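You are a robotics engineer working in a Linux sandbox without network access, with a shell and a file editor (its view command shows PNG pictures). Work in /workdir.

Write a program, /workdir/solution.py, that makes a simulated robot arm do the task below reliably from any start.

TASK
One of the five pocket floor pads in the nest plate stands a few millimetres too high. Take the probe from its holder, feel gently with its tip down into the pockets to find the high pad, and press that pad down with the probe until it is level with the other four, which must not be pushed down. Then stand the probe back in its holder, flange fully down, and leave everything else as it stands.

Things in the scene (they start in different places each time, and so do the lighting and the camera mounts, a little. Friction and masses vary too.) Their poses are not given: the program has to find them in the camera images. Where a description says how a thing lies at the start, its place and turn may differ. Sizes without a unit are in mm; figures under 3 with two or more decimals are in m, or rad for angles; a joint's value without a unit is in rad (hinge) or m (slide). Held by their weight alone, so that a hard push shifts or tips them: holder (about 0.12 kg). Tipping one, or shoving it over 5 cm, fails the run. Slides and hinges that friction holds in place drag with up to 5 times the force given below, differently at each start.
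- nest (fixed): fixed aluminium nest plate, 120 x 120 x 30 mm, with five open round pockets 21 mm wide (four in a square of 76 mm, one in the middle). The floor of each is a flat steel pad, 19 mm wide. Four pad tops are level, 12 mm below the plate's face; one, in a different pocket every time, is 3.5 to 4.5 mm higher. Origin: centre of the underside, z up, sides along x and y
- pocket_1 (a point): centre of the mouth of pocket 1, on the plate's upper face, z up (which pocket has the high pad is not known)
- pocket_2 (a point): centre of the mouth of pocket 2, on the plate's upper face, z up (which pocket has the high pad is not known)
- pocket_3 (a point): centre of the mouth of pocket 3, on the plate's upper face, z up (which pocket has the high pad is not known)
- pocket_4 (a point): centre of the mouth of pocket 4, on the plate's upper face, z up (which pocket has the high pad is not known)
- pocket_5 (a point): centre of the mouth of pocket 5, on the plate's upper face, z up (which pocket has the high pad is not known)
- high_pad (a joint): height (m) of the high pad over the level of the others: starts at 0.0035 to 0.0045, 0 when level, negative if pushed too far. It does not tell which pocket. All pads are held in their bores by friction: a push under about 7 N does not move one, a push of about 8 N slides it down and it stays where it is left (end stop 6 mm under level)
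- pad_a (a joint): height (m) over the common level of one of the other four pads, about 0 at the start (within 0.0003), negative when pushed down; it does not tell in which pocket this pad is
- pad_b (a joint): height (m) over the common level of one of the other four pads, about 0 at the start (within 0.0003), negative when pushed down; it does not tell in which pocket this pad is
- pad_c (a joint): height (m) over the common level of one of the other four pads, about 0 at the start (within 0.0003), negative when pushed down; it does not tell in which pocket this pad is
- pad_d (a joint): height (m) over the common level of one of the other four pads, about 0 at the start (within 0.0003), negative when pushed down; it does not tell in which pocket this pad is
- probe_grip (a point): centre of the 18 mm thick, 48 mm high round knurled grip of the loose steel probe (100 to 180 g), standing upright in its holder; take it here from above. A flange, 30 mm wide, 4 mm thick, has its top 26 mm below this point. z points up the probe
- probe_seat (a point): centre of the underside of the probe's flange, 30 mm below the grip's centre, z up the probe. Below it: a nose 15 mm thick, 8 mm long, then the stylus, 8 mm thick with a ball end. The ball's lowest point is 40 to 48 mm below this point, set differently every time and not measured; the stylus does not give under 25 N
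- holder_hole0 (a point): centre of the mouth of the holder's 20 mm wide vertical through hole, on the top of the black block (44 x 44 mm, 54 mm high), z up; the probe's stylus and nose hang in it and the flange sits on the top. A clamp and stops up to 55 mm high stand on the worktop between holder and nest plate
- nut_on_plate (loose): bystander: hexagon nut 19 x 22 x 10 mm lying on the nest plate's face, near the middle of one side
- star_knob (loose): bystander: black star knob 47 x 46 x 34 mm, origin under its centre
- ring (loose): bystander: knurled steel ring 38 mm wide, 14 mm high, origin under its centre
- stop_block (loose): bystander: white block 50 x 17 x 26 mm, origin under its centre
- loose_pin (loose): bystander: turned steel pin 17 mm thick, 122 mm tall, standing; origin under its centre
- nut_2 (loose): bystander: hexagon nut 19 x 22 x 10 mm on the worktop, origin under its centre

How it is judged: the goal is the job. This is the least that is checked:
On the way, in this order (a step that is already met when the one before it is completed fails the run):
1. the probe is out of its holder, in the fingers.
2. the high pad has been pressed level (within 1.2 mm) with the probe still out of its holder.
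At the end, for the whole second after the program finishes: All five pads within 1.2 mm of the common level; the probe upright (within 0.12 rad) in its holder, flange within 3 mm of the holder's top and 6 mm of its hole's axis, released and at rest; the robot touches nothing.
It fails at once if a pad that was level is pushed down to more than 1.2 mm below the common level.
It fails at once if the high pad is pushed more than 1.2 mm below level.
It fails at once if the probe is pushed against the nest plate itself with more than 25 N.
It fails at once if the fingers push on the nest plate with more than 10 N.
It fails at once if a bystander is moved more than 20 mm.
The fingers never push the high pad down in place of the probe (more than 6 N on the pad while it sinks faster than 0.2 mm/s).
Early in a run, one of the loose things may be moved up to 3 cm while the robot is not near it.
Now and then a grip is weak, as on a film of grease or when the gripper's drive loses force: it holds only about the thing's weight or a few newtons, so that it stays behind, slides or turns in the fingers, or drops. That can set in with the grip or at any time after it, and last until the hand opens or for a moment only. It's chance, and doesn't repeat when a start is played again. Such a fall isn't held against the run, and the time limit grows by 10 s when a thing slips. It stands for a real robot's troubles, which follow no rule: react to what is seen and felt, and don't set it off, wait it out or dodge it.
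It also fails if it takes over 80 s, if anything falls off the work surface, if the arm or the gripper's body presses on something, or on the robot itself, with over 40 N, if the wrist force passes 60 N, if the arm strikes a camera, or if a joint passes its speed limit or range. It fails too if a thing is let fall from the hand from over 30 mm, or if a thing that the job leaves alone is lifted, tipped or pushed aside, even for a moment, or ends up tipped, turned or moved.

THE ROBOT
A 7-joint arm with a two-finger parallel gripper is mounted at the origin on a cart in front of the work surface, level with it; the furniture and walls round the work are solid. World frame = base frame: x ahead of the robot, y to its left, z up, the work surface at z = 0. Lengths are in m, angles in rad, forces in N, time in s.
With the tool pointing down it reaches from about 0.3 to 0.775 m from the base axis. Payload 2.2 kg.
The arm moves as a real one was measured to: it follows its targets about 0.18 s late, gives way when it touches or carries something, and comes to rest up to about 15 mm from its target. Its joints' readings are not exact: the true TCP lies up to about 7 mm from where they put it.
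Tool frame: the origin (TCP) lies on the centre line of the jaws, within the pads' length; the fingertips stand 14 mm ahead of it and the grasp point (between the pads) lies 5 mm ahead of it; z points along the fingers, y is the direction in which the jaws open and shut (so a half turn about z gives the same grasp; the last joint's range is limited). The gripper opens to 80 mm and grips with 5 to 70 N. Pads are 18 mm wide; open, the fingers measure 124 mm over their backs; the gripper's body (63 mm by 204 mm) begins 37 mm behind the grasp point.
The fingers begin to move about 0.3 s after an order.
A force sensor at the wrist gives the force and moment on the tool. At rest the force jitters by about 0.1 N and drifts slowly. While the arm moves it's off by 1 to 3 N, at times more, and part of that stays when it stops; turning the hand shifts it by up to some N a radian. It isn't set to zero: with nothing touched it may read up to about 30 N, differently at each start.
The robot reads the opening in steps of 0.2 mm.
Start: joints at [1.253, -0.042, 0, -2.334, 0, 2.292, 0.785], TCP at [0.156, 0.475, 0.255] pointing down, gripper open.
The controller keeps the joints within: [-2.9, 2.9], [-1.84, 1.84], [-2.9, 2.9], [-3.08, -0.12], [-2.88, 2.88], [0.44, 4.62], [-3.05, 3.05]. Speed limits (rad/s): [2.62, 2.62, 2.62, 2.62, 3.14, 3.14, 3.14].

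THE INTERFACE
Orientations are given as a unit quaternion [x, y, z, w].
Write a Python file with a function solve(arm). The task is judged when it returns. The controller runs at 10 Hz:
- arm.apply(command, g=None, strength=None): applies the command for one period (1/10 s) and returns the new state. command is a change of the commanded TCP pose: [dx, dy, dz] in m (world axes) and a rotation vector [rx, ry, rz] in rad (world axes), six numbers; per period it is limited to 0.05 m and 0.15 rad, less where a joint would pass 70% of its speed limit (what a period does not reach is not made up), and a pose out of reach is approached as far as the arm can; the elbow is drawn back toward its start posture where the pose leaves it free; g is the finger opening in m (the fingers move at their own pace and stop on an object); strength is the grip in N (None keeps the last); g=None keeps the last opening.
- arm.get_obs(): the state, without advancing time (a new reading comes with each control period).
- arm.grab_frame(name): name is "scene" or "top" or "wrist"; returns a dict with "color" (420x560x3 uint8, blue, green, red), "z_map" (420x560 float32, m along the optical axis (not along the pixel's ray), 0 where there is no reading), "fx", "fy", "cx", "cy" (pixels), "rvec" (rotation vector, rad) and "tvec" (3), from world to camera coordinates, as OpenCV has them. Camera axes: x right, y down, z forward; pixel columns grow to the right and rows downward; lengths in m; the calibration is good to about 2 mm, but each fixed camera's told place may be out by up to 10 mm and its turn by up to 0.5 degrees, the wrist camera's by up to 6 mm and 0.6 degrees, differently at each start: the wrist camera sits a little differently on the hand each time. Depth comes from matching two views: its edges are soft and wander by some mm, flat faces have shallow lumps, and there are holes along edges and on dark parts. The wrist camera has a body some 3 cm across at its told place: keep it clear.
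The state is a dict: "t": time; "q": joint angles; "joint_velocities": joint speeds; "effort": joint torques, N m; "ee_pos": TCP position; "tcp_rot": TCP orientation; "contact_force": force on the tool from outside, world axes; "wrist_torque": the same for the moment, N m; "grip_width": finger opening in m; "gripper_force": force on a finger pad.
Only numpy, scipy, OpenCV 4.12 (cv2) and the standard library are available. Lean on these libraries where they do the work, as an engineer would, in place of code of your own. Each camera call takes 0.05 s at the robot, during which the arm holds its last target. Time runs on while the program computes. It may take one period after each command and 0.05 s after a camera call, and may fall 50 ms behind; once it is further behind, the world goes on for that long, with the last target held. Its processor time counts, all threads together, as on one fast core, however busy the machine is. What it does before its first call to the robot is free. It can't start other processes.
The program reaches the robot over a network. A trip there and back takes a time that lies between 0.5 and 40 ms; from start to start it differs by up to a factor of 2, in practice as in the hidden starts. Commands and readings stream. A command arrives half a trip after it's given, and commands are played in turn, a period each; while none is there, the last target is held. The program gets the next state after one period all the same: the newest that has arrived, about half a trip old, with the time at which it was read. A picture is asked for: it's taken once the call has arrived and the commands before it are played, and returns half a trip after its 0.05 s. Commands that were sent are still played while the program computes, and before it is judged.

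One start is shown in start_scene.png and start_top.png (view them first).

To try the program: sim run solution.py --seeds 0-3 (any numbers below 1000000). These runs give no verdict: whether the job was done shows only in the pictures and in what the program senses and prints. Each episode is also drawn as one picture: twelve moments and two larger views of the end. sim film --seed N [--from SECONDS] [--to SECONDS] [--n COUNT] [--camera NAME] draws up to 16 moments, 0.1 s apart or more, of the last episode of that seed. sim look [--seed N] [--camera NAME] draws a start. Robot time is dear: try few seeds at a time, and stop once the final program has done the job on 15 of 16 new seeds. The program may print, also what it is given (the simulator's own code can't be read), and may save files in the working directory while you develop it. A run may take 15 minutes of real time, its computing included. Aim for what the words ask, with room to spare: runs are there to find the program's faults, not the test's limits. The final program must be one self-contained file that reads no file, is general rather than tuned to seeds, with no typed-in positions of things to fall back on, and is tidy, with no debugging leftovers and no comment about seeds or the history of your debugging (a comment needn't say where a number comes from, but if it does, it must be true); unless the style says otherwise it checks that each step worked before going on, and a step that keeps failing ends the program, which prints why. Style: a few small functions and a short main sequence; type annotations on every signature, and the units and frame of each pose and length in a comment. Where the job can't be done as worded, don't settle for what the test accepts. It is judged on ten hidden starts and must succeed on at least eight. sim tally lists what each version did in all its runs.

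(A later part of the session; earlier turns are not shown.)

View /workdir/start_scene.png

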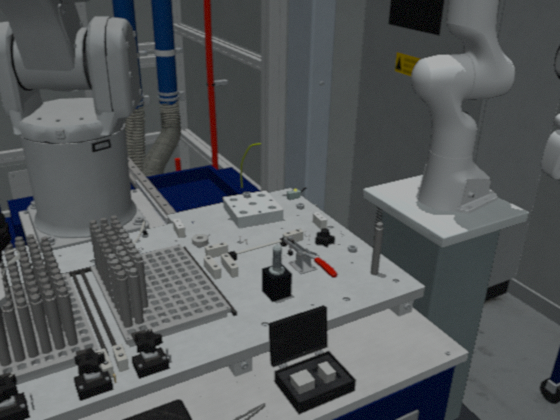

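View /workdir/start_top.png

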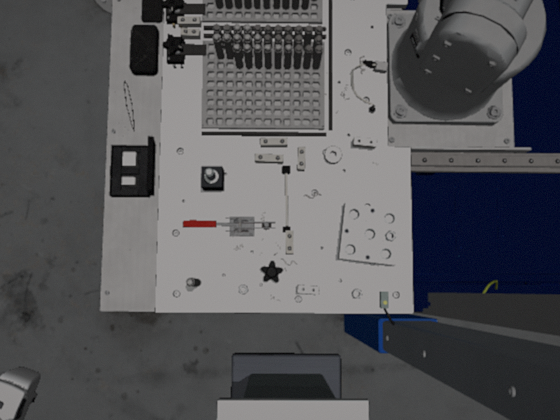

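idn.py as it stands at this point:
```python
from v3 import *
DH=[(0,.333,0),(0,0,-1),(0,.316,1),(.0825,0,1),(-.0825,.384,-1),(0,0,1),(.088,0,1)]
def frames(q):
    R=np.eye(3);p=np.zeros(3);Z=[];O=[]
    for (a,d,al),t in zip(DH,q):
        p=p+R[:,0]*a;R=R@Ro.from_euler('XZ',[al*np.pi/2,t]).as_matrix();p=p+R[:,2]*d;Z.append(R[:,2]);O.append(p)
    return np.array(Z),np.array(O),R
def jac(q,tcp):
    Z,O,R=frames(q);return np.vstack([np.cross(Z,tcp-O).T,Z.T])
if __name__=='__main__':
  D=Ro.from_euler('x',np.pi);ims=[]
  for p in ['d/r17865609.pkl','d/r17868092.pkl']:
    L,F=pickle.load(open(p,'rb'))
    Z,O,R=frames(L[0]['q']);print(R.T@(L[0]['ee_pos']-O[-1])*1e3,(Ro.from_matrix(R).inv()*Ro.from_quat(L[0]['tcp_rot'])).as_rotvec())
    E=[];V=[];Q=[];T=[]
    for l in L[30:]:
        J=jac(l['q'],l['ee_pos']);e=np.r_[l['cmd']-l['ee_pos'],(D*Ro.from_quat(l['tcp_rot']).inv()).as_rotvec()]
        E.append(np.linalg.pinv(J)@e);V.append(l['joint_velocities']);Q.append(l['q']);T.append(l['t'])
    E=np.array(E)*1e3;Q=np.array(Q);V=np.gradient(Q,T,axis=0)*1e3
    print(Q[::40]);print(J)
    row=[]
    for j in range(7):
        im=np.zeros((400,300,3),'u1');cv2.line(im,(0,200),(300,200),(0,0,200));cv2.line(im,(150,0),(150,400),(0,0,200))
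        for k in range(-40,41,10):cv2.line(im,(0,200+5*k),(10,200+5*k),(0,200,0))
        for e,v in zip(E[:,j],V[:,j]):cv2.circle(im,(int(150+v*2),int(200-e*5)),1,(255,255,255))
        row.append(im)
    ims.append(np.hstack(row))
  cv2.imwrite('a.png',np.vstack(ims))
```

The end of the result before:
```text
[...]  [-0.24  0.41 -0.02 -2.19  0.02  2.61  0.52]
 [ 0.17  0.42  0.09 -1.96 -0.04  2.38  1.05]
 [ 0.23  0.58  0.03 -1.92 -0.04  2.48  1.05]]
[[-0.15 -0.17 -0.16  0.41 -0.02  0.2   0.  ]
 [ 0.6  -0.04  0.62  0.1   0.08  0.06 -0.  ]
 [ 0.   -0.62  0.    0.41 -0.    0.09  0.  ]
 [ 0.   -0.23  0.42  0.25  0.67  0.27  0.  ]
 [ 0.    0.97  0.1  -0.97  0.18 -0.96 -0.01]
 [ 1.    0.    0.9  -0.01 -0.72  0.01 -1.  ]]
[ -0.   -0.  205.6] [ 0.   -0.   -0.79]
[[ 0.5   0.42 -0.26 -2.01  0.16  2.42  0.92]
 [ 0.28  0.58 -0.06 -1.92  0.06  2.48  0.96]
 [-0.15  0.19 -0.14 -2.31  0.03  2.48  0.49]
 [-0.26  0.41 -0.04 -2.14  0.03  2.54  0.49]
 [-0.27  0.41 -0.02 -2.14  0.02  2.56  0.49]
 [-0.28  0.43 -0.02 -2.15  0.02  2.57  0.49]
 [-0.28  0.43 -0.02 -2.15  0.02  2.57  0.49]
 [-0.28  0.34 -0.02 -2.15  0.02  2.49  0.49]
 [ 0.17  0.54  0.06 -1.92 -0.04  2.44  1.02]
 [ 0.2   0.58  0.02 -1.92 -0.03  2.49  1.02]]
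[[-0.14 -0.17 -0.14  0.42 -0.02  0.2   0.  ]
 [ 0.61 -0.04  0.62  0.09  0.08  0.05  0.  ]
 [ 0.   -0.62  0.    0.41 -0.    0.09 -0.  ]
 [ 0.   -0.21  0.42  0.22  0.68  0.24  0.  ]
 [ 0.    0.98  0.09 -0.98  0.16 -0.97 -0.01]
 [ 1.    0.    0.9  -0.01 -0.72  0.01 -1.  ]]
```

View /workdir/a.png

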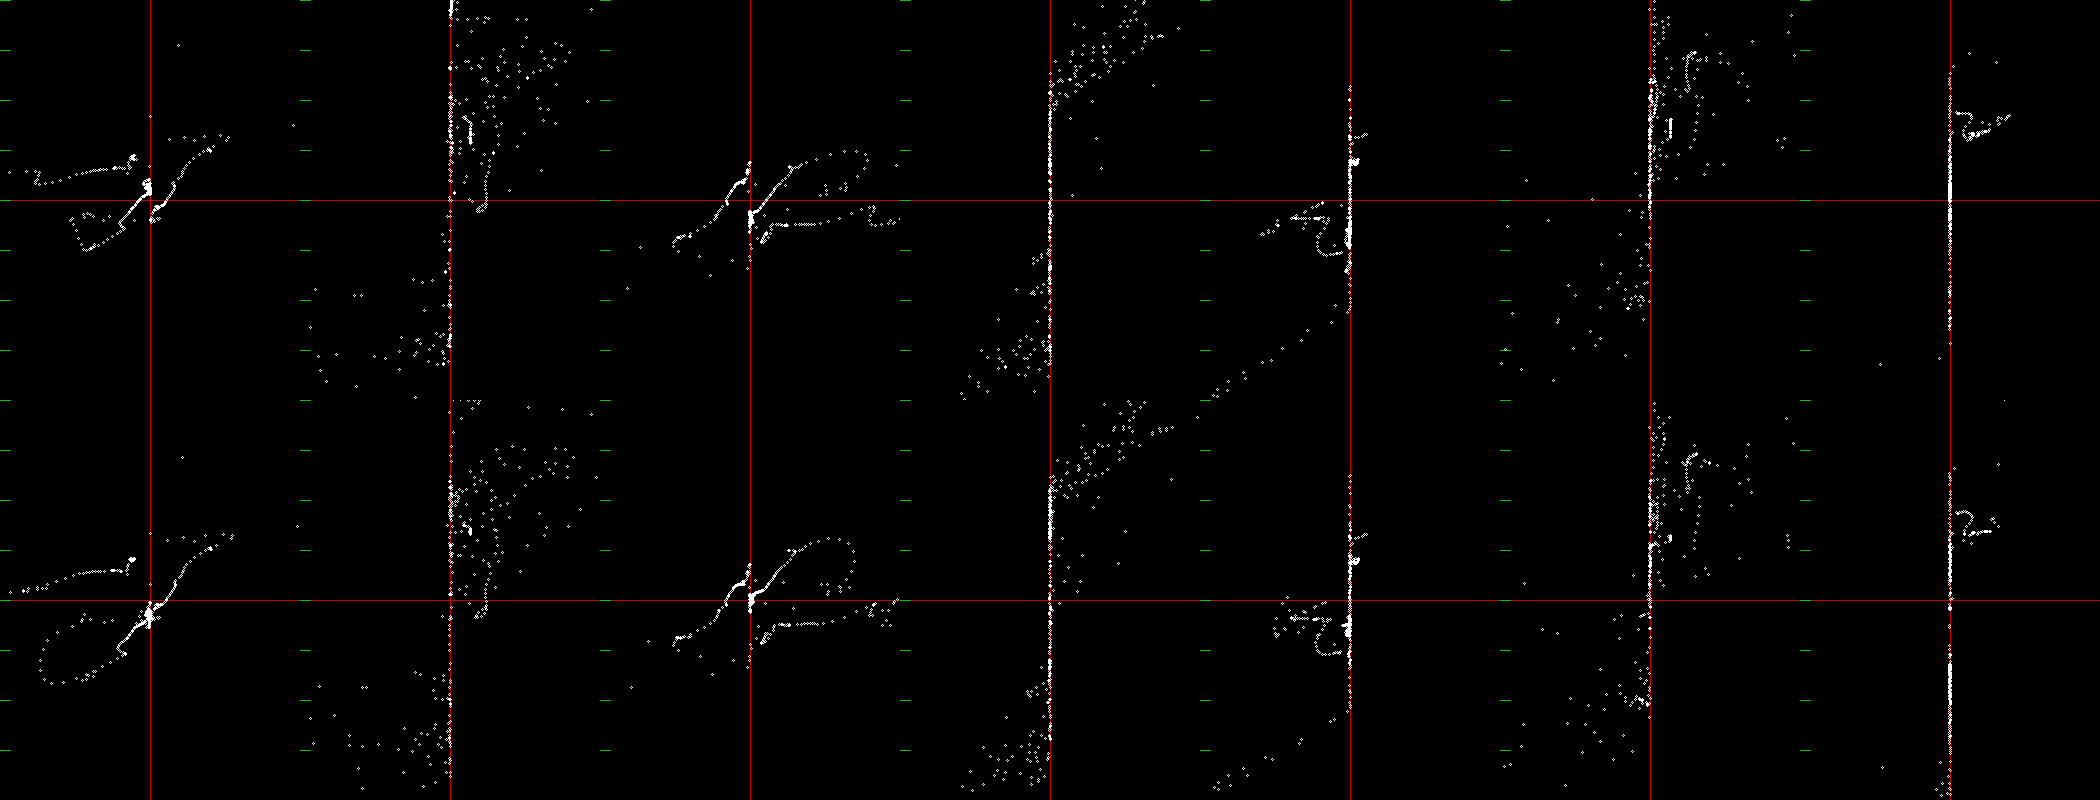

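```bash
cd /workdir; cat > idn2.py <<'E'
from idn import *
D=Ro.from_euler('x',np.pi);ims=[]
L,F=pickle.load(open('d/r17865609.pkl','rb'))
for i in list(range(168,184,3))+list(range(255,315,4)):
    l=L[i];print('%.1f'%l['t'],(l['cmd']-l['ee_pos'])*1e3,l['effort'],l['contact_force']-L[0]['contact_force'])
Kq=np.array([40,30,50,25,35,25,10.])
for Kx in (400,750):
  for p in ['d/r17865609.pkl','d/r17868092.pkl']:
    L,F=pickle.load(open(p,'rb'))
    E=[];V=[];T=[];Q=[]
    for i in range(30,len(L)):
        l=L[i];J=jac(l['q'],l['ee_pos']);e=np.r_[(L[i]['cmd']+L[i-1]['cmd'])/2-l['ee_pos'],(D*Ro.from_quat(l['tcp_rot']).inv()).as_rotvec()]
        Jf=jac(l['q'],l['ee_pos']+[0,0,.0986])
        dq=np.linalg.pinv(J)@e;v=l['joint_velocities']
        if l['contact_force'][2]-L[0]['contact_force'][2]>.3 and l['t']>7:continue
        E.append(Kq*dq+Jf.T@(np.array([Kx]*3+[15]*3)*(Jf@dq))-np.array([4,6,5,5,3,2,1])*v-Jf.T@(np.array([37]*3+[2]*3)*(Jf@v)));V.append(v)
    E=np.array(E);V=np.array(V)*1e3
    row=[]
    for j in range(7):
        im=np.zeros((300,300,3),'u1');cv2.line(im,(0,150),(300,150),(0,0,200));cv2.line(im,(150,0),(150,400),(0,0,200))
        for k in range(-4,5):cv2.line(im,(0,150+40*k),(10,150+40*k),(0,200,0))
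        for e,v in zip(E[:,j],V[:,j]):cv2.circle(im,(int(150+v*2),int(150-e*40)),1,(255,255,255))
        row.append(im)
    ims.append(np.hstack(row))
cv2.imwrite('a.png',np.vstack(ims))
E
python3 idn2.py
```

View /workdir/a.png

```text
17.4 [ 3.54 -2.31 -2.55] [ -1.05 -36.32   0.75  17.76  -0.64   2.79   0.1 ] [ 0.68 -1.   -1.16]
17.7 [ 3.48 -2.31 -3.12] [ -1.04 -36.03   0.76  17.59  -0.63   2.79   0.11] [-0.16 -0.76 -0.5 ]
18.0 [ 3.3  -2.26 -4.55] [ -1.05 -35.63   0.76  17.36  -0.64   2.78   0.12] [-0.18 -0.68  0.16]
18.3 [ 2.96 -2.18 -5.99] [ -1.07 -35.22   0.75  17.11  -0.61   2.76   0.13] [ 0.09 -0.7   0.94]
18.6 [ 2.49 -2.07 -7.43] [ -1.08 -34.77   0.76  16.81  -0.65   2.76   0.14] [-0.33 -0.78  2.23]
18.9 [ 2.28 -2.   -7.43] [ -1.08 -34.68   0.77  16.7   -0.64   2.75   0.14] [-0.19 -0.66  2.41]
26.3 [-5.39  0.14  0.45] [ -1.03 -37.19   0.83  16.62  -0.61   2.83   0.23] [ 0.35 -0.57 -1.55]
26.7 [-0.05 -1.06 -5.3 ] [ -1.03 -35.4    0.85  16.57  -0.61   2.77   0.22] [ 0.35 -0.53 -0.99]
27.1 [ 4.84 -2.31 -5.25] [ -0.98 -36.06   0.85  17.83  -0.62   2.81   0.21] [ 0.91 -0.77 -1.31]
27.5 [ 6.79 -2.83 -5.71] [ -1.01 -34.83   0.87  18.    -0.63   2.76   0.22] [ 0.23 -0.31  1.47]
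27.9 [ 6.78 -2.83 -6.21] [ -0.99 -34.79   0.86  17.99  -0.63   2.77   0.23] [ 0.01 -0.71  1.42]
28.3 [ 8.55 -3.34 -8.16] [ -0.99 -34.4    0.87  17.82  -0.62   2.63   0.23] [-0.61 -0.09  2.93]
28.7 [  6.15  -2.74 -10.08] [ -1.01 -33.93   0.86  17.48  -0.61   2.58   0.23] [-0.78 -0.36  4.13]
29.1 [  4.68  -2.35 -12.03] [ -1.02 -33.37   0.84  16.91  -0.62   2.6    0.23] [-0.2  -0.4   4.94]
29.5 [  3.12  -1.97 -13.96] [ -1.03 -32.82   0.83  16.26  -0.63   2.6    0.23] [-0.8   0.05  6.09]
29.9 [  1.41  -1.56 -15.9 ] [ -1.06 -32.22   0.8   15.59  -0.62   2.61   0.23] [-0.96  0.11  7.14]
30.3 [ -0.44  -1.13 -17.85] [ -1.11 -31.67   0.78  14.85  -0.62   2.59   0.23] [-1.25  0.18  8.61]
30.7 [ -2.44  -0.69 -19.8 ] [ -1.14 -31.08   0.76  14.11  -0.61   2.6    0.23] [-1.8   0.39  9.9 ]
31.1 [ -4.51  -0.23 -21.57] [ -1.16 -30.65   0.72  13.42  -0.61   2.58   0.23] [-1.77  0.44 10.81]
31.5 [ -4.68  -0.19 -20.74] [ -1.18 -30.66   0.71  13.31  -0.62   2.49   0.24] [-1.47  0.24 10.82]
32.0 [ -4.94  -0.16 -15.76] [ -1.17 -31.49   0.71  13.64  -0.6    2.45   0.23] [-1.28 -0.02 10.63]
```

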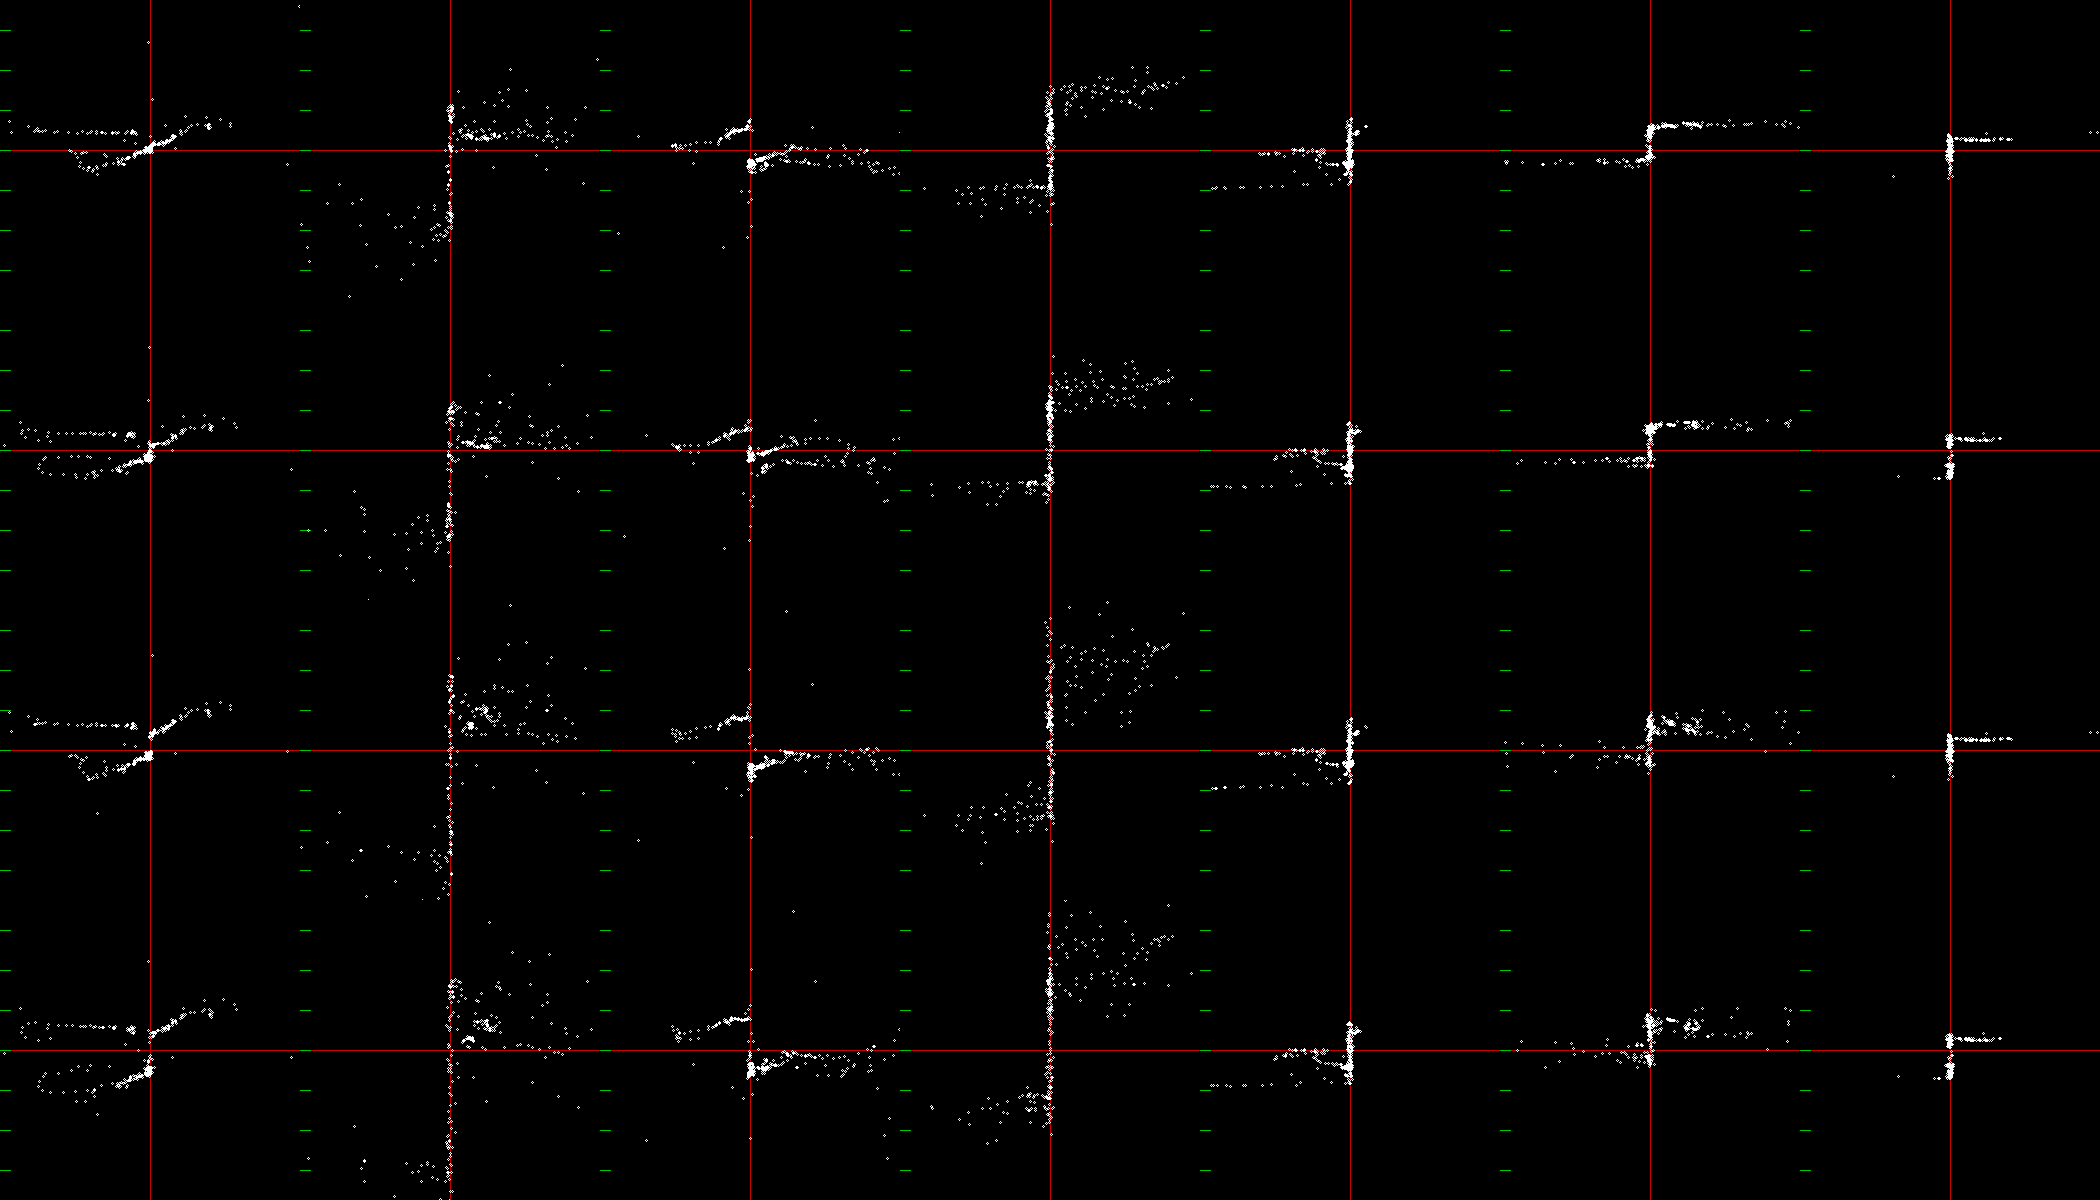

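```bash
cd /workdir; cat > solution.py <<'E'
"""Feel for the high pad in the nest plate with the probe, press it level, put the probe back.

Lengths are in m, angles in rad, forces in N. Positions are in the world (base) frame, as the
joint readings give it, unless a comment says tool frame.
"""
from dataclasses import dataclass, field
from typing import Any, Optional

import cv2
import numpy as np
from scipy.optimize import least_squares
from scipy.spatial.transform import Rotation

Array = np.ndarray
UP = np.array([0.0, 0.0, 1.0])
DOWN = Rotation.from_euler("x", np.pi)  # tool to world: fingers down, camera away from the base

# The parts (m). Probe heights are measured up its axis from the seat, the flange's underside.
PLATE_SIDE, PLATE_HEIGHT, POCKET_RADIUS, PAD_DEPTH = 0.120, 0.030, 0.0105, 0.012
POCKETS = 0.038 * np.array([0, 1 + 1j, 1 - 1j, -1 - 1j, -1 + 1j])  # plate frame, x + iy
HOLDER_HEIGHT, HOLE_RADIUS = 0.054, 0.010
GRIP_CENTRE, NOSE_LENGTH, STYLUS_LENGTH = 0.030, 0.008, 0.044  # the stylus is good to 4 mm
PROBE_SHAPE = ((0.009, 0.0, 0.056), (0.015, 0.0, 0.004), (0.004, -0.040, 0.0))  # radius, from, to
PROBE_WEIGHT = 1.4  # N, the middle of its range

# The hand (m, tool frame).
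GRASP_POINT = np.array([0.0, 0.0, 0.005])
PAD_CORNER = np.array([0.009, 0.0, -0.004])  # between the finger pads' upper edges, camera side
OPENING, GRIP_FORCE = 0.045, 70.0  # m, N

# The arm: link table (a in m, d in m, alpha in quarter turns) and a model of how it gives way.
LINKS = ((0, 0.333, 0), (0, 0, -1), (0, 0.316, 1), (0.0825, 0, 1), (-0.0825, 0.384, -1),
         (0, 0, 1), (0.088, 0, 1))
FLANGE = np.array([0.0, 0.0, -0.0986])  # m, tool frame
JOINT_STIFFNESS = np.diag([40.0, 30, 50, 25, 35, 25, 10])  # N m/rad
FLANGE_STIFFNESS = np.diag([400.0, 400, 400, 15, 15, 15])  # N/m and N m/rad
JOINT_FRICTION = np.array([0.5, 1.1, 0.5, 1.15, 0.35, 0.4, 0.35])  # N m
PERIOD = 0.1  # s

TRAVEL_HEIGHT = 0.170  # m, TCP: the stylus clears the holder and the clamp
HOP_HEIGHT = 0.029  # m, tip over the pads between pockets: it clears the nut on the plate
FEEL_SPEED, FEEL_FORCE = 0.012, 1.8  # m/s, N
PRESS_LIMIT = 46.0  # N
LEVEL_TOLERANCE = 0.0004  # m
TRIES = 4


class Failure(Exception):
    """A step cannot be done."""


class Slipped(Exception):
    """The probe has moved in the fingers."""


@dataclass
class Probe:
    """Where the probe is: its seat (m) and its unit axis, in the world or the tool frame."""
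    seat: Array
    axis: Array

    def point(self, height: float) -> Array:
        """The point `height` (m) up the axis from the seat, in the same frame."""
        return self.seat + height * self.axis


@dataclass
class View:
    """A wrist picture: its 3D points (m, world) and the TCP pose (m, world) it was taken at."""
    frame: dict
    points: Array
    position: Array
    rotation: Rotation


@dataclass
class Nest:
    """What is known of the nest plate (m, world)."""
    pockets: Array  # 5 x 3, centres of the mouths
    felt: dict = field(default_factory=dict)  # pocket number: height of the tip on its pad


# ---------------------------------------------------------------- moving

def jacobian(joints: Array, point: Array) -> Array:
    """Joint speeds to the twist (world axes) of the hand at `point` (m, world)."""
    turn, origin, columns = np.eye(3), np.zeros(3), []
    for (a, d, alpha), angle in zip(LINKS, joints):
        origin = origin + a * turn[:, 0]
        turn = turn @ Rotation.from_euler("XZ", [alpha * np.pi / 2, angle]).as_matrix()
        origin = origin + d * turn[:, 2]
        columns.append(np.r_[np.cross(turn[:, 2], point - origin), turn[:, 2]])
    return np.array(columns).T


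class Robot:
    """Leads the TCP along a reference, making up for joint friction and sag."""

    def __init__(self, arm: Any) -> None:
        self.arm = arm
        self.read(arm.get_obs())
        self.goal, self.goal_rotation = self.position, self.rotation  # reference (m, world)
        self.command = (self.position, self.rotation)  # pose last sent (m, world)
        self.trail = [self.position] * 3  # the latest references (m, world)
        self.trim = np.zeros(3)  # integrated position error (m, world)
        self.opening = OPENING  # m
        self.held: Optional[Probe] = None  # tool frame
        turn, centre = camera_pose(arm.grab_frame("wrist"))
        self.camera_turn = self.rotation.inv() * turn  # camera to tool
        self.camera_told = self.rotation.inv().apply(centre - self.position)  # m, tool frame
        self.camera_error = np.zeros(3)  # m, tool frame

    def read(self, state: dict) -> None:
        """Keep the TCP pose (m, world) and the upward force on the tool (N, not zeroed)."""
        self.state = state
        self.position = np.array(state["ee_pos"])
        self.rotation = Rotation.from_quat(state["tcp_rot"])
        self.force = float(state["contact_force"][2])

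    def step(self, goal: Array, trim: tuple = (0.25, 0.25, 0.25), push: float = 0.0) -> None:
        """One period toward `goal` (m, world), pushing down with `push` (N) on top of that."""
        joints = self.state["q"]
        at_tcp = jacobian(joints, self.position)
        at_flange = jacobian(joints, self.position + self.rotation.apply(FLANGE))
        error = np.r_[goal - self.position, (self.goal_rotation * self.rotation.inv()).as_rotvec()]
        heading = np.clip(np.linalg.pinv(at_tcp) @ error / 0.002, -1, 1)
        weight = PROBE_WEIGHT if self.held else 0.0
        torque = JOINT_FRICTION * heading + (weight - push) * at_tcp[2]
        stiffness = JOINT_STIFFNESS + at_flange.T @ FLANGE_STIFFNESS @ at_flange
        lead = at_tcp @ np.linalg.solve(stiffness, torque)
        shift = goal + self.trim + lead[:3] - self.command[0]
        shift *= min(1.0, 0.048 / max(np.linalg.norm(shift), 1e-9))
        rotation = Rotation.from_rotvec(lead[3:]) * self.goal_rotation
        turn = (rotation * self.command[1].inv()).as_rotvec()
        self.read(self.arm.apply(np.r_[shift, turn], self.opening, GRIP_FORCE))
        self.goal, self.command = goal, (self.command[0] + shift, rotation)
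        self.trail = self.trail[1:] + [goal]
        lag = np.clip(self.trail[0] - self.position, -0.002, 0.002)
        self.trim = np.clip(0.98 * self.trim + np.array(trim) * lag, -0.006, 0.006)

    def move(self, goal: Array, speed: float, rotation: Optional[Rotation] = None) -> None:
        """Glide straight to the TCP pose `goal` (m, world), `rotation` at a mean `speed` (m/s)."""
        start, start_rotation = self.goal, self.goal_rotation
        turn = np.zeros(3) if rotation is None else (rotation * start_rotation.inv()).as_rotvec()
        seconds = max(np.linalg.norm(goal - start) / speed, np.linalg.norm(turn) / 0.7)
        count = int(seconds / PERIOD) + 3
        for share in 0.5 - 0.5 * np.cos(np.pi * np.arange(1, count + 1) / count):
            self.goal_rotation = Rotation.from_rotvec(share * turn) * start_rotation
            self.step(start + share * (goal - start), trim=(0, 0, 0))

    def settle(self, tolerance: float) -> None:
        """Wait, 2 s at most, until the TCP is still and within `tolerance` (m) of its goal."""
        for count in range(20):
            before = self.position
            self.step(self.goal, trim=(0.25 * (count > 1),) * 3)
            if max(np.linalg.norm(self.position - p) for p in (before, self.goal)) < tolerance:
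                return

    def rise(self, height: float, speed: float) -> None:
        """Move the TCP straight up or down to `height` (m, world) at a mean `speed` (m/s)."""
        self.move(np.r_[self.goal[:2], height], speed)

    def set_fingers(self, opening: float) -> float:
        """Order `opening` (m), wait for the fingers to stop, and return their opening (m)."""
        self.opening = opening
        for count in range(20):
            before = self.state["grip_width"]
            self.step(self.goal, trim=(0, 0, 0))
            if count > 4 and abs(self.state["grip_width"] - before) < 0.0003:
                break
        return self.state["grip_width"]

    def feel_down(self, lowest: float) -> bool:
        """Creep down until something stops the hand (True) or the TCP is at `lowest` (m, world)."""
        free = [self.force]
        while self.position[2] > lowest and self.goal[2] > lowest - 0.006:
            before = self.position[2]
            self.step(self.goal - FEEL_SPEED * PERIOD * UP, trim=(0.25, 0.25, 0))
            load = self.force - np.median(free[-8:])
            stalled = before - self.position[2] < 0.3 * FEEL_SPEED * PERIOD
            if len(free) > 2 and load > (FEEL_FORCE if stalled else 2.5 * FEEL_FORCE):
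                return True
            if len(free) <= 2 or not stalled:
                free.append(self.force)
        return False

    def look(self) -> View:
        """Take a wrist picture, with the camera's place on the hand put right."""
        frame = dict(self.arm.grab_frame("wrist"))
        turn, centre = camera_pose(frame)
        rotation = turn * self.camera_turn.inv()
        frame["tvec"] = frame["tvec"] + self.camera_turn.inv().apply(self.camera_error)
        depth, patch = frame["z_map"], np.ones((3, 3), np.uint8)
        spread = cv2.dilate(depth, patch) - cv2.erode(np.where(depth > 0, depth, np.inf), patch)
        rows, columns = np.nonzero(((depth > 0) & (spread < 0.005))[::2, ::2])
        points = unproject(frame, 2 * columns, 2 * rows, depth[2 * rows, 2 * columns])
        return View(frame, points, centre - rotation.apply(self.camera_told), rotation)

    def tcp_for(self, height: float, target: Array) -> Array:
        """TCP position that puts the held probe's point at `height` on `target` (m, world)."""
        return target - self.goal_rotation.apply(self.held.point(height))


# ---------------------------------------------------------------- seeing

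def camera_pose(frame: dict) -> tuple[Rotation, Array]:
    """The camera's rotation to world axes and its centre (m, world)."""
    turn = Rotation.from_rotvec(np.ravel(frame["rvec"])).inv()
    return turn, -turn.apply(np.ravel(frame["tvec"]))


def unproject(frame: dict, columns: Array, rows: Array, depth: Array) -> Array:
    """Points (m, world) of pixels at `depth` (m along the optical axis)."""
    turn, centre = camera_pose(frame)
    local = np.stack([(columns - frame["cx"]) / frame["fx"] * depth,
                      (rows - frame["cy"]) / frame["fy"] * depth, depth], axis=-1)
    return local @ turn.as_matrix().T + centre


def onto_level(frame: dict, points: Array, height: float) -> Array:
    """x, y (m, world) where the lines of sight through `points` cross the level `height` (m)."""
    centre = camera_pose(frame)[1]
    rays = points - centre
    return centre[:2] + rays[:, :2] * ((height - centre[2]) / rays[:, 2:])


def fit_level(points: Array, band: float) -> Array:
    """The nearly level plane z = [x, y, 1] . result (m, world) most `points` are `band` (m) from."""
    if len(points) < 100:
        raise Failure("a flat face is not where it should be")
    counts, edges = np.histogram(points[:, 2], 40)
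    design = np.c_[points[:, :2], np.ones(len(points))]
    plane = np.array([0, 0, edges[counts.argmax():][:2].mean()])
    for width in (2 * band, band, band):
        near = np.abs(points[:, 2] - design @ plane) < width
        plane = np.linalg.lstsq(design[near], points[near, 2], rcond=None)[0]
    return plane


def height_over(plane: Array, points: Array) -> Array:
    """Heights (m) of `points` (m, world) over a plane from `fit_level`."""
    return points[..., 2] - points[..., :2] @ plane[:2] - plane[2]


def within(points: Array, centre: Array, radius: float) -> Array:
    """Which `points` are within `radius` (m) of `centre` (m, world), seen from above."""
    return np.hypot(points[..., 0] - centre[0], points[..., 1] - centre[1]) < radius


def outlines(frame: dict, mask: Array, level: float) -> list[tuple]:
    """Contour, centre (m, world), sides (m) and turn (rad) of each blob in reach at `level` (m)."""
    found = []
    for contour in cv2.findContours(mask, cv2.RETR_EXTERNAL, cv2.CHAIN_APPROX_SIMPLE)[0]:
        rays = unproject(frame, *contour[:, 0].T, np.ones(len(contour)))
        centre, sides, degrees = cv2.minAreaRect(onto_level(frame, rays, level).astype(np.float32))
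        if 0.3 < np.hypot(*centre) < 0.775:
            found.append((contour, np.r_[centre, level], np.array(sides), np.radians(degrees)))
    return found


def survey(arm: Any) -> tuple[Array, Array]:
    """Rough places (m, world) of the holder's mouth and the five pockets, from the top camera."""
    for _ in range(TRIES):
        frame = arm.grab_frame("top")
        rows, columns = np.indices(frame["z_map"].shape)
        points, seen = unproject(frame, columns, rows, frame["z_map"]), frame["z_map"] > 0
        table = seen & (np.abs(points[..., 2]) < 0.035) & (points[..., 0] > 0.25)
        table &= within(points, np.zeros(2), 0.775)
        height = height_over(fit_level(points[table][::5], 0.005), points)

        slab = (seen & (np.abs(height - PLATE_HEIGHT) < 0.015)).astype(np.uint8)
        slab = cv2.morphologyEx(slab, cv2.MORPH_CLOSE, np.ones((5, 5), np.uint8))
        slab = cv2.morphologyEx(slab, cv2.MORPH_OPEN,
                                cv2.getStructuringElement(cv2.MORPH_ELLIPSE, (19, 19)))
        plates = [(np.abs(sides - PLATE_SIDE).max(), centre, turn)
                  for _, centre, sides, turn in outlines(frame, slab, PLATE_HEIGHT)
                  if np.abs(sides - PLATE_SIDE).max() < 0.025]

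        brightness = frame["color"].max(axis=2)
        black = (brightness < 0.33 * np.median(brightness[table])).astype(np.uint8)
        black = cv2.morphologyEx(black, cv2.MORPH_CLOSE, np.ones((3, 3), np.uint8))
        holders = []
        for contour, centre, sides, _ in outlines(frame, black, HOLDER_HEIGHT):
            if 0.033 < sides.min() and sides.max() < 0.07:
                inside = cv2.fillConvexPoly(np.zeros_like(black), cv2.convexHull(contour), 1)
                top = np.percentile(np.r_[height[seen & (inside > 0)], 0.0], 85)
                if 0.045 < top < 0.125:
                    holders.append((top, centre))
        if plates and holders:
            _, centre, turn = min(plates, key=lambda plate: plate[0])
            return max(holders, key=lambda holder: holder[0])[1], pocket_layout(centre, turn)
    raise Failure("the top camera does not show both the holder and the nest plate")


def pocket_layout(centre: Array, turn: float) -> Array:
    """The pockets' mouths (m, world) for a plate face at `centre` (m, world) and `turn` (rad)."""
    offsets = POCKETS * np.exp(1j * turn)
    return centre + np.c_[offsets.real, offsets.imag, np.zeros(5)]


def calibrate_camera(robot: Robot) -> None:
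    """Find how far the wrist camera is off its told place from where it shows the open fingers."""
    view = robot.look()
    points = view.rotation.inv().apply(view.points - view.position)  # m, tool frame
    points = points[(points[:, 2] < 0.022) & (np.abs(points[:, 1]) < 0.06)]
    left, right = points[points[:, 1] < 0, 1], points[points[:, 1] > 0, 1]
    if min(len(left), len(right)) < 50:
        raise Failure("the wrist camera does not show both fingers")
    edges = np.array([np.percentile(left, 99), np.percentile(right, 1)])
    behind = np.abs(points[:, 1] - edges.mean()) - np.ptp(edges) / 2
    pads = points[(behind > 0.0015) & (behind < 0.006)]
    corner = [np.percentile(pads[:, 0], 80), edges.mean(), np.percentile(pads[:, 2], 10)]
    robot.camera_error = corner - PAD_CORNER


def probe_distance(points: Array, probe: Probe) -> Array:
    """Signed distances (m) of `points` (m, the probe's frame of reference) from its surface."""
    offsets = points - probe.seat
    along = offsets @ probe.axis
    radial = np.sqrt(np.maximum((offsets ** 2).sum(axis=1) - along ** 2, 0))
    distances = []
    for radius, low, high in PROBE_SHAPE:
        side, end = radial - radius, np.maximum(low - along, along - high)
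        distances.append(np.hypot(np.maximum(side, 0), np.maximum(end, 0))
                         + np.minimum(np.maximum(side, end), 0))
    return np.min(distances, axis=0)


def fit_probe(points: Array, guesses: list[Probe]) -> Optional[Probe]:
    """Fit the probe's shape to `points` (m) from the best of `guesses`; None if it isn't there."""
    if len(points) < 150:
        return None
    few = points[::len(points) // 150]
    start = min(guesses, key=lambda g: np.minimum(np.abs(probe_distance(few, g)), 0.003).sum())
    points = points[np.abs(probe_distance(points, start)) < 0.005]
    if len(points) < 150:
        return None

    def varied(change: Array) -> Probe:
        turn = Rotation.from_rotvec([change[3], change[4], 0])
        return Probe(start.seat + change[:3], turn.apply(start.axis))

    fit = least_squares(lambda change: probe_distance(points, varied(change)), np.zeros(5),
                        loss="cauchy", f_scale=0.0007, x_scale=[1e-3] * 3 + [0.03] * 2,
                        ftol=1e-4, max_nfev=20)
    probe = varied(fit.x)
    offsets = points[np.abs(fit.fun) < 0.001] - probe.seat
    on_flange = np.linalg.norm(np.cross(offsets, probe.axis), axis=1) > 0.011
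    return probe if len(offsets) > 120 and on_flange.sum() > 20 else None


def see_standing_probe(robot: Robot, mouth: Array) -> Probe:
    """The probe (m, world) standing in the holder whose mouth is near `mouth` (m, world)."""
    for _ in range(TRIES):
        view = robot.look()
        tool = view.rotation.inv().apply(view.points - view.position)
        points = view.points[((tool[:, 2] > 0.02) | (np.abs(tool[:, 1]) < 0.017))
                             & within(view.points, mouth, 0.055)]
        grip = points[np.abs(points[:, 2] - mouth[2] - 0.035) < 0.018]
        if len(grip) > 50:
            centre = np.r_[np.median(grip[:, :2], axis=0), mouth[2]]
            guesses = [Probe(centre + [dx, 0, dz], UP) for dx in (-0.008, -0.004, 0)
                       for dz in np.arange(-0.012, 0.0121, 0.002)]
            points = points[within(points, centre - [0.005, 0, 0], 0.016)]
            probe = fit_probe(points, guesses)
            if probe:
                return probe
    raise Failure("the probe is not to be seen in its holder")


def see_held_probe(robot: Robot, floor: float) -> Optional[Probe]:
    """The probe in the fingers (m, tool frame) from what shows above `floor` (m, world)."""
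    view = robot.look()
    points = view.rotation.inv().apply(view.points[view.points[:, 2] > floor] - view.position)
    beside = np.abs(points[:, 1])
    points = points[(beside < np.where(points[:, 2] < 0.017, 0.006, 0.017))
                    & (np.abs(points[:, 0]) < 0.05) & (points[:, 2] < 0.10)]
    axes = [np.array([np.sin(lean), 0, -np.cos(lean)]) for lean in np.arange(-0.5, 0.51, 0.1)]
    guesses = [Probe(GRASP_POINT - length * axis, axis) for axis in axes
               for length in np.arange(0.015, 0.058, 0.003)]
    return fit_probe(points, [robot.held] + guesses)


def find_hole(view: View, plane: Array, guess: Array, radius: float,
              reach: float) -> Optional[Array]:
    """Mouth (m, world) of a hole of `radius` in `plane`, up to `reach` from `guess` (m, world)."""
    cell, rim = 0.0005, 0.008  # m
    half = int((reach + radius + rim) / cell)
    grid = np.dstack(np.meshgrid(*[np.arange(-half, half + 1) * cell] * 2)) + guess[:2]
    grid = np.dstack([grid, grid @ plane[:2] + plane[2]])
    turn, centre = camera_pose(view.frame)
    local = (grid - centre) @ turn.as_matrix()
    columns, rows = [(local[..., i] / local[..., 2] * view.frame[f] + view.frame[c]).astype("f4")
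                     for i, f, c in ((0, "fx", "cx"), (1, "fy", "cy"))]
    depth = cv2.remap(view.frame["z_map"], columns, rows, cv2.INTER_NEAREST)
    sunk = depth - local[..., 2]
    score = np.where((depth > 0) & (sunk > -0.003), np.where(sunk > 0.003, 1, -1), 0)
    span = np.arange(-int((radius + rim) / cell), int((radius + rim) / cell) + 1) * cell
    distance = np.hypot(*np.meshgrid(span, span))
    disc, ring = distance < radius, (distance >= radius) & (distance < radius + rim)
    low, high = (cv2.matchTemplate(score.astype("f4"), k.astype("f4"), cv2.TM_CCORR)
                 for k in (disc, ring))
    match = cv2.GaussianBlur(low / disc.sum() - high / ring.sum(), (0, 0), 1.5)
    row, column = np.unravel_index(match.argmax(), match.shape)
    if low[row, column] < 0.15 * disc.sum() or high[row, column] > -0.3 * ring.sum():
        return None
    return grid[row + len(span) // 2, column + len(span) // 2]


def find_face(view: View, centre: Array, radius: float) -> Array:
    """The plane of the level face seen within `radius` (m) of `centre` (m, world)."""
    near = within(view.points, centre, radius) & (np.abs(view.points[:, 2] - centre[2]) < 0.013)
    return fit_level(view.points[near], 0.0015)


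def see_pockets(robot: Robot, guesses: Array) -> Array:
    """The pockets' mouths (5 x 3, m, world), looked for near `guesses` (the same)."""
    for _ in range(TRIES):
        view = robot.look()
        plane = find_face(view, guesses[0], 0.055)
        holes = [find_hole(view, plane, guess, POCKET_RADIUS, 0.022) for guess in guesses]
        seen = [i for i, hole in enumerate(holes) if hole is not None]
        while len(seen) >= 3:
            places = np.array([holes[i][0] + 1j * holes[i][1] for i in seen])
            model = POCKETS[seen]
            turn = np.angle(np.vdot(model - model.mean(), places - places.mean()))
            centres = places - model * np.exp(1j * turn)
            misses = np.abs(centres - centres.mean())
            if misses.max() < 0.002:
                centre = np.array([centres.mean().real, centres.mean().imag, 1.0])
                return pocket_layout(np.r_[centre[:2], centre @ plane], turn)
            seen.pop(misses.argmax())
    raise Failure("the pockets of the nest plate are not to be seen")


# ---------------------------------------------------------------- the job

def check_hold(robot: Robot, floor: float) -> bool:
    """See where the probe now is in the fingers; True if that is where it was before."""
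    for _ in range(2):
        probe = see_held_probe(robot, floor) if robot.state["grip_width"] > 0.010 else None
        if probe:
            before, robot.held = robot.held, probe
            print('   hold %.1f' % robot.state['t'], (probe.seat*1e3).round(2), probe.axis.round(3), robot.state['grip_width'], round(robot.state['gripper_force'],1))  # DBG
            return (abs(probe.seat[2] - before.seat[2]) < 0.002
                    and np.linalg.norm(probe.axis - before.axis) < 0.06)
    robot.held = None
    raise Failure("the probe has been lost from the fingers")


def take_probe(robot: Robot, mouth: Array) -> Array:
    """Lift the probe from the holder near `mouth`; returns where its seat stood (m, world)."""
    for _ in range(TRIES):
        seat = see_standing_probe(robot, mouth).seat
        if np.linalg.norm(seat[:2] - robot.position[:2]) > 0.006:
            robot.move(np.r_[seat[:2], robot.goal[2]], 0.1)
        robot.move(seat + (GRIP_CENTRE + GRASP_POINT[2]) * UP, 0.1, DOWN)
        robot.settle(0.002)
        probe = see_standing_probe(robot, seat)
        print('   stand', (seat*1e3).round(2), (probe.seat*1e3).round(2), probe.axis.round(3))  # DBG
        mouth = probe.seat
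        robot.move(probe.point(GRIP_CENTRE) + GRASP_POINT[2] * UP, 0.05)
        robot.settle(0.0008)
        if 0.014 < robot.set_fingers(0.0) < 0.021:
            to_tool = robot.rotation.inv()
            robot.held = Probe(to_tool.apply(mouth - robot.position), to_tool.apply(probe.axis))
            grasp = robot.goal
            robot.rise(grasp[2] + 0.007, 0.03)
            robot.settle(0.0015)
            if check_hold(robot, mouth[2] + 0.002):
                robot.rise(TRAVEL_HEIGHT, 0.09)
                return mouth
            robot.move(grasp, 0.03)
            robot.settle(0.002)
        print("The grip did not hold; gripping again.")
        robot.held = None
        robot.set_fingers(OPENING)
    raise Failure("the probe does not stay in the fingers")


def touch_pad(robot: Robot, nest: Nest, number: int) -> float:
    """Feel down to a pad and stay on it; returns the height (m, world) of the tip there."""
    mouth = nest.pockets[number]
    if nest.felt:  # the stylus is known by touch
        level, doubt = min(nest.felt.values()), 0.0
    else:
        level, doubt = mouth[2] - PAD_DEPTH, 0.005
    pad = robot.tcp_for(-STYLUS_LENGTH, np.r_[mouth[:2], level])
    if np.linalg.norm(pad[:2] - robot.position[:2]) > 0.006:
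        hop = pad[2] + HOP_HEIGHT + doubt
        if robot.goal[2] < hop:
            robot.rise(hop, 0.09)
        robot.move(np.r_[pad[:2], hop], 0.14)
        robot.move(pad + (PAD_DEPTH + 0.002 + doubt) * UP, 0.08)
        robot.settle(0.002)
    touched = robot.feel_down(pad[2] - 0.007 - doubt)
    robot.goal = np.r_[robot.goal[:2], robot.position[2] - 0.002]
    robot.step(robot.goal, trim=(0, 0, 0))
    if not check_hold(robot, mouth[2] + 0.014):
        raise Slipped
    tip = robot.position + robot.rotation.apply(robot.held.point(-STYLUS_LENGTH))
    print('   touch %.1f' % robot.state['t'], number, touched, ((tip - mouth)*1e3).round(2), round(robot.position[2]*1e3,2))  # DBG
    if not touched or np.linalg.norm(tip[:2] - mouth[:2]) > 0.006:
        raise Failure(f"the tip did not meet the pad of pocket {number + 1}")
    return float(tip[2])


def pick_high_pad(nest: Nest) -> tuple[int, float]:
    """The high pad's number and the tip height (m, world) at which it is level with the rest."""
    heights = np.array([nest.felt[i] for i in range(5)])
    high = int(heights.argmax())
    others = np.delete(heights, high)
    if not 0.002 < heights[high] - others.mean() < 0.0065 or np.ptp(others) > 0.002:
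        raise Failure(f"no single pad stands out: tip heights {(1e3 * heights).round(1)} mm")
    return high, float(others.mean())


def press(robot: Robot, depth: float, start: float) -> float:
    """Push the touched pad down by `depth` (m), from a push of `start`; returns the last (N)."""
    give = 0.00004  # m/N: the fingers and the contact yield under load
    goal = np.r_[robot.goal[:2], robot.position[2] - depth]
    unloaded, push = robot.force, 0.0
    speed = 0.0  # m/s, down
    while True:
        load = robot.force - unloaded
        target = goal - give * max(load, 0.0) * UP
        left = robot.position[2] - target[2] - 0.15 * speed
        if left < 0.0001:
            break
        if load > PRESS_LIMIT - FEEL_FORCE or push > PRESS_LIMIT + 6:
            break
        push += 3.0 if push < start else np.clip(150 * left, 0.15, 0.55)
        before = robot.position[2]
        robot.step(target - 0.001 * UP, trim=(0.15, 0.15, 0), push=push)
        speed = max(before - robot.position[2], 0.0) / PERIOD
    print('   press %.1f' % robot.state['t'], depth, push, load)  # DBG
    for share in (0.6, 0.2):
        robot.step(robot.position, trim=(0, 0, 0), push=share * push)
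    robot.move(goal + (depth + 0.004) * UP, 0.05)
    robot.settle(0.002)
    return push


def level_pad(robot: Robot, nest: Nest) -> None:
    """Feel all five pads, then press the high one until it feels level with the others."""
    for number in range(5):
        if number not in nest.felt:
            nest.felt[number] = touch_pad(robot, nest, number)
    high, level = pick_high_pad(nest)
    push = 0.0
    for presses in range(TRIES + 1):
        excess = touch_pad(robot, nest, high) - level
        print(f"Pad {high + 1} stands {1e3 * excess:+.2f} mm over the others.")
        if excess < LEVEL_TOLERANCE:
            return
        if presses < TRIES:
            push = press(robot, excess, 0.8 * push - 4)
    raise Failure("the high pad does not go down")


def put_back(robot: Robot, mouth: Array) -> None:
    """Stand the probe in the holder, whose mouth was at `mouth` (m, world), and let go."""
    robot.rise(TRAVEL_HEIGHT, 0.12)
    robot.move(np.r_[mouth[:2] - [0.01, 0], TRAVEL_HEIGHT], 0.25)
    for _ in range(TRIES):
        robot.settle(0.003)
        check_hold(robot, mouth[2] + 0.008)
        view = robot.look()
        hole = find_hole(view, find_face(view, mouth, 0.04), mouth, HOLE_RADIUS, 0.035)
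        print('   hole', None if hole is None else ((hole - mouth)*1e3).round(2))  # DBG
        if hole is not None and np.linalg.norm(hole - mouth) > 0.003:
            mouth = hole
        upright = Rotation.align_vectors([UP], [DOWN.apply(robot.held.axis)])[0] * DOWN
        seated = mouth - upright.apply(robot.held.seat)
        robot.move(seated + (STYLUS_LENGTH + 0.012) * UP, 0.08, upright)
        robot.settle(0.002)
        robot.move(seated + (NOSE_LENGTH + 0.005) * UP, 0.07)
        robot.settle(0.001)
        touched = robot.feel_down(seated[2] - 0.005)
        print('   seat %.1f' % robot.state['t'], touched, ((robot.position - seated)*1e3).round(2))  # DBG
        if robot.position[2] < seated[2] + 0.003:
            robot.goal, robot.held = np.r_[robot.goal[:2], robot.position[2]], None
            robot.set_fingers(OPENING)
            return
        robot.rise(TRAVEL_HEIGHT, 0.09)
    raise Failure("the probe does not go into its holder")


def do_job(robot: Robot) -> None:
    """The main sequence. After a slip the probe is stood in its holder and gripped afresh."""
    mouth, pockets = survey(robot.arm)
    robot.move(np.r_[mouth[:2], TRAVEL_HEIGHT], 0.3, DOWN)
    robot.settle(0.005)
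    calibrate_camera(robot)
    nest, level = None, False
    for _ in range(TRIES):
        mouth = take_probe(robot, mouth)
        try:
            robot.move(np.r_[pockets[0, :2] - [0.025, 0], TRAVEL_HEIGHT], 0.25)
            robot.settle(0.004)
            if not check_hold(robot, 0.06):
                raise Slipped
            nest = nest or Nest(see_pockets(robot, pockets))
            level_pad(robot, nest)
            level = True
        except Slipped:
            print("The probe slipped in the fingers; gripping it afresh at the holder.")
        finally:
            if robot.held:
                put_back(robot, mouth)
        if level:
            break
    robot.rise(TRAVEL_HEIGHT, 0.12)
    robot.settle(0.005)
    if not level:
        raise Failure("the probe keeps slipping")
    probe = see_standing_probe(robot, mouth)
    print('   end', ((probe.seat - mouth)*1e3).round(2), probe.axis.round(3))  # DBG
    if probe.seat[2] > mouth[2] + 0.003 or probe.axis[2] < np.cos(0.1):
        raise Failure("the probe is not fully down in its holder")


def solve(arm: Any) -> None:
    """Do the job and say how it went."""
    try:
        do_job(Robot(arm))
        print("Done: the pads are level and the probe is back in its holder.")
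    except Failure as reason:
        print(f"Stopped: {reason}.")
E
cat solution.py log_tail.py > t.py; sim run t.py --seeds 1-2
```

```text
seed 1: ran (52.35 s, 0.08 s of it while the program computed)
  peaks (forces smoothed over 0.04 s; joint_speed as a share of its limit): {'wrist_N': 10.29, 'joint_speed': 0.23}
  printed:
       stand [609.57 138.4   54.6 ] [607.28 137.68  54.38] [-0.016  0.004  1.   ]
       hold 7.4 [ 0.18  0.33 34.6 ] [-0.014 -0.005 -1.   ] 0.016748 70.0
       hold 10.3 [ 0.3   0.17 34.58] [-0.019  0.001 -1.   ] 0.016748 70.0
       hold 13.6 [ 0.09  0.39 34.51] [-0.009 -0.005 -1.   ] 0.016748 70.0
       touch 13.6 0 True [-0.35 -0.41 -9.58] 99.8
       hold 17.5 [ 0.18  0.16 34.52] [-0.013  0.    -1.   ] 0.016748 70.0
       touch 17.5 1 True [ 0.53  0.76 -9.39] 100.0
       hold 21.3 [ 0.1   0.2  34.57] [-0.011 -0.001 -1.   ] 0.016748 70.0
       touch 21.3 2 True [-0.22  0.05 -5.35] 104.08
       hold 25.0 [ 0.18  0.09 34.57] [-0.013 -0.    -1.   ] 0.016748 70.0
       touch 25.0 3 True [ 0.43  0.41 -9.15] 100.29
       hold 29.0 [ 0.05  0.23 34.52] [-0.008 -0.    -1.   ] 0.016748 70.0
       touch 29.0 4 True [ 0.01 -0.07 -9.61] 99.77
       hold 32.6 [ 0.21  0.08 34.6 ] [-0.015  0.    -1.   ] 0.016748 70.0
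       touch 32.6 2 True [ 0.44  0.31 -5.3 ] 104.17
    Pad 3 stands +4.14 mm over the others.
       press 34.8 0.004137314894193184 11.305993924535455 10.030393426444807
       hold 36.7 [ 0.2   0.27 34.61] [-0.012  0.001 -1.   ] 0.016748 70.0
       touch 36.7 2 True [ 0.33  0.15 -8.6 ] 100.87
    Pad 3 stands +0.83 mm over the others.
       press 40.5 0.0008330072403657275 11.250000000000012 9.803009989405815
       hold 42.1 [ 0.08  0.23 34.66] [-0.012  0.    -1.   ] 0.016748 70.0
       touch 42.1 2 True [ 0.24  0.14 -9.1 ] 100.42
    Pad 3 stands +0.33 mm over the others.
       hold 44.7 [ 0.35  0.32 34.63] [-0.018 -0.002 -1.   ] 0.016748 70.0
       hole [3.   0.   0.01]
       seat 48.9 True [ 0.32 -0.09 -0.15]
       end [ 5.18 -0.84 -0.52] [-0.034 -0.009  0.999]
    Done: the pads are level and the probe is back in its holder.
    d/r18307660.pkl
seed 2: ran (62.52 s, 0.14 s of it while the program computed)
  peaks (forces smoothed over 0.04 s; joint_speed as a share of its limit): {'wrist_N': 10.77, 'joint_speed': 0.29}
  printed:
       stand [659.98 199.16  54.62] [657.44 200.93  54.35] [-0.021  0.012  1.   ]
       hold 7.7 [ 0.24  0.69 34.79] [-0.017 -0.012 -1.   ] 0.016748 70.0
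       hold 10.9 [ 0.38  0.89 34.85] [-0.021 -0.016 -1.   ] 0.016748 70.0
       hold 14.4 [ 0.18  0.81 34.7 ] [-0.011 -0.014 -1.   ] 0.016748 70.0
       touch 14.4 0 True [ -0.1    0.18 -12.23] 97.3
       hold 18.0 [ 0.22  1.01 34.67] [-0.012 -0.017 -1.   ] 0.016748 70.0
       touch 18.0 1 True [  1.12  -0.02 -12.63] 96.87
       hold 21.9 [ 0.15  0.94 34.75] [-0.013 -0.018 -1.   ] 0.016748 70.0
       touch 21.9 2 True [  0.32  -0.38 -12.63] 96.95
       hold 25.4 [ 0.15  0.88 34.73] [-0.013 -0.017 -1.   ] 0.016748 70.0
       touch 25.4 3 True [ 0.39  0.25 -8.38] 101.17
       hold 29.2 [ 0.19  0.94 34.65] [-0.014 -0.017 -1.   ] 0.016748 70.0
       touch 29.2 4 True [  1.02  -0.29 -12.53] 96.94
       hold 32.7 [ 0.22  0.94 34.69] [-0.016 -0.017 -1.   ] 0.016748 70.0
       touch 32.7 3 True [ 0.22 -0.07 -8.37] 101.15
    Pad 4 stands +4.14 mm over the others.
       press 35.1 0.004139438221920741 11.606924902929533 8.952309388892253
       hold 37.1 [ 0.33  0.96 34.76] [-0.018 -0.016 -1.   ] 0.016748 70.0
       touch 37.1 3 True [ 4.200e-01 -1.000e-02 -1.188e+01] 97.7
    Pad 4 stands +0.63 mm over the others.
       press 41.0 0.0006261759547545459 11.550000000000013 8.9780370030287
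       hold 42.4 [ 0.23  0.74 34.82] [-0.016 -0.009 -1.   ] 0.016748 70.0
       touch 42.4 3 True [  0.12   0.58 -12.26] 97.39
    Pad 4 stands +0.25 mm over the others.
       hold 45.6 [ 0.37  0.82 34.81] [-0.017 -0.012 -1.   ] 0.016748 70.0
       hole [ 3.5  -0.5   0.28]
       seat 49.2 True [-0.01 -0.03  7.32]
       hold 50.7 [ 0.38  0.82 34.84] [-0.02  -0.011 -1.   ] 0.016748 70.0
       hole [ 0.   -1.   -0.31]
       seat 53.8 True [ 0.02 -0.09  7.38]
       hold 55.2 [ 0.46  0.86 34.81] [-0.022 -0.015 -1.   ] 0.016748 70.0
       hole [ 0.   -1.   -0.28]
       seat 59.1 True [-0.39 -0.02 -0.12]
       end [ 4.92 -1.79 -0.27] [-0.038  0.002  0.999]
    Done: the pads are level and the probe is back in its holder.
    d/r18324072.pkl
seed 1 drawn, picture: /workdir/pics/film_12_1.png
seed 2 drawn, picture: /workdir/pics/film_12_2.png
2 run
```

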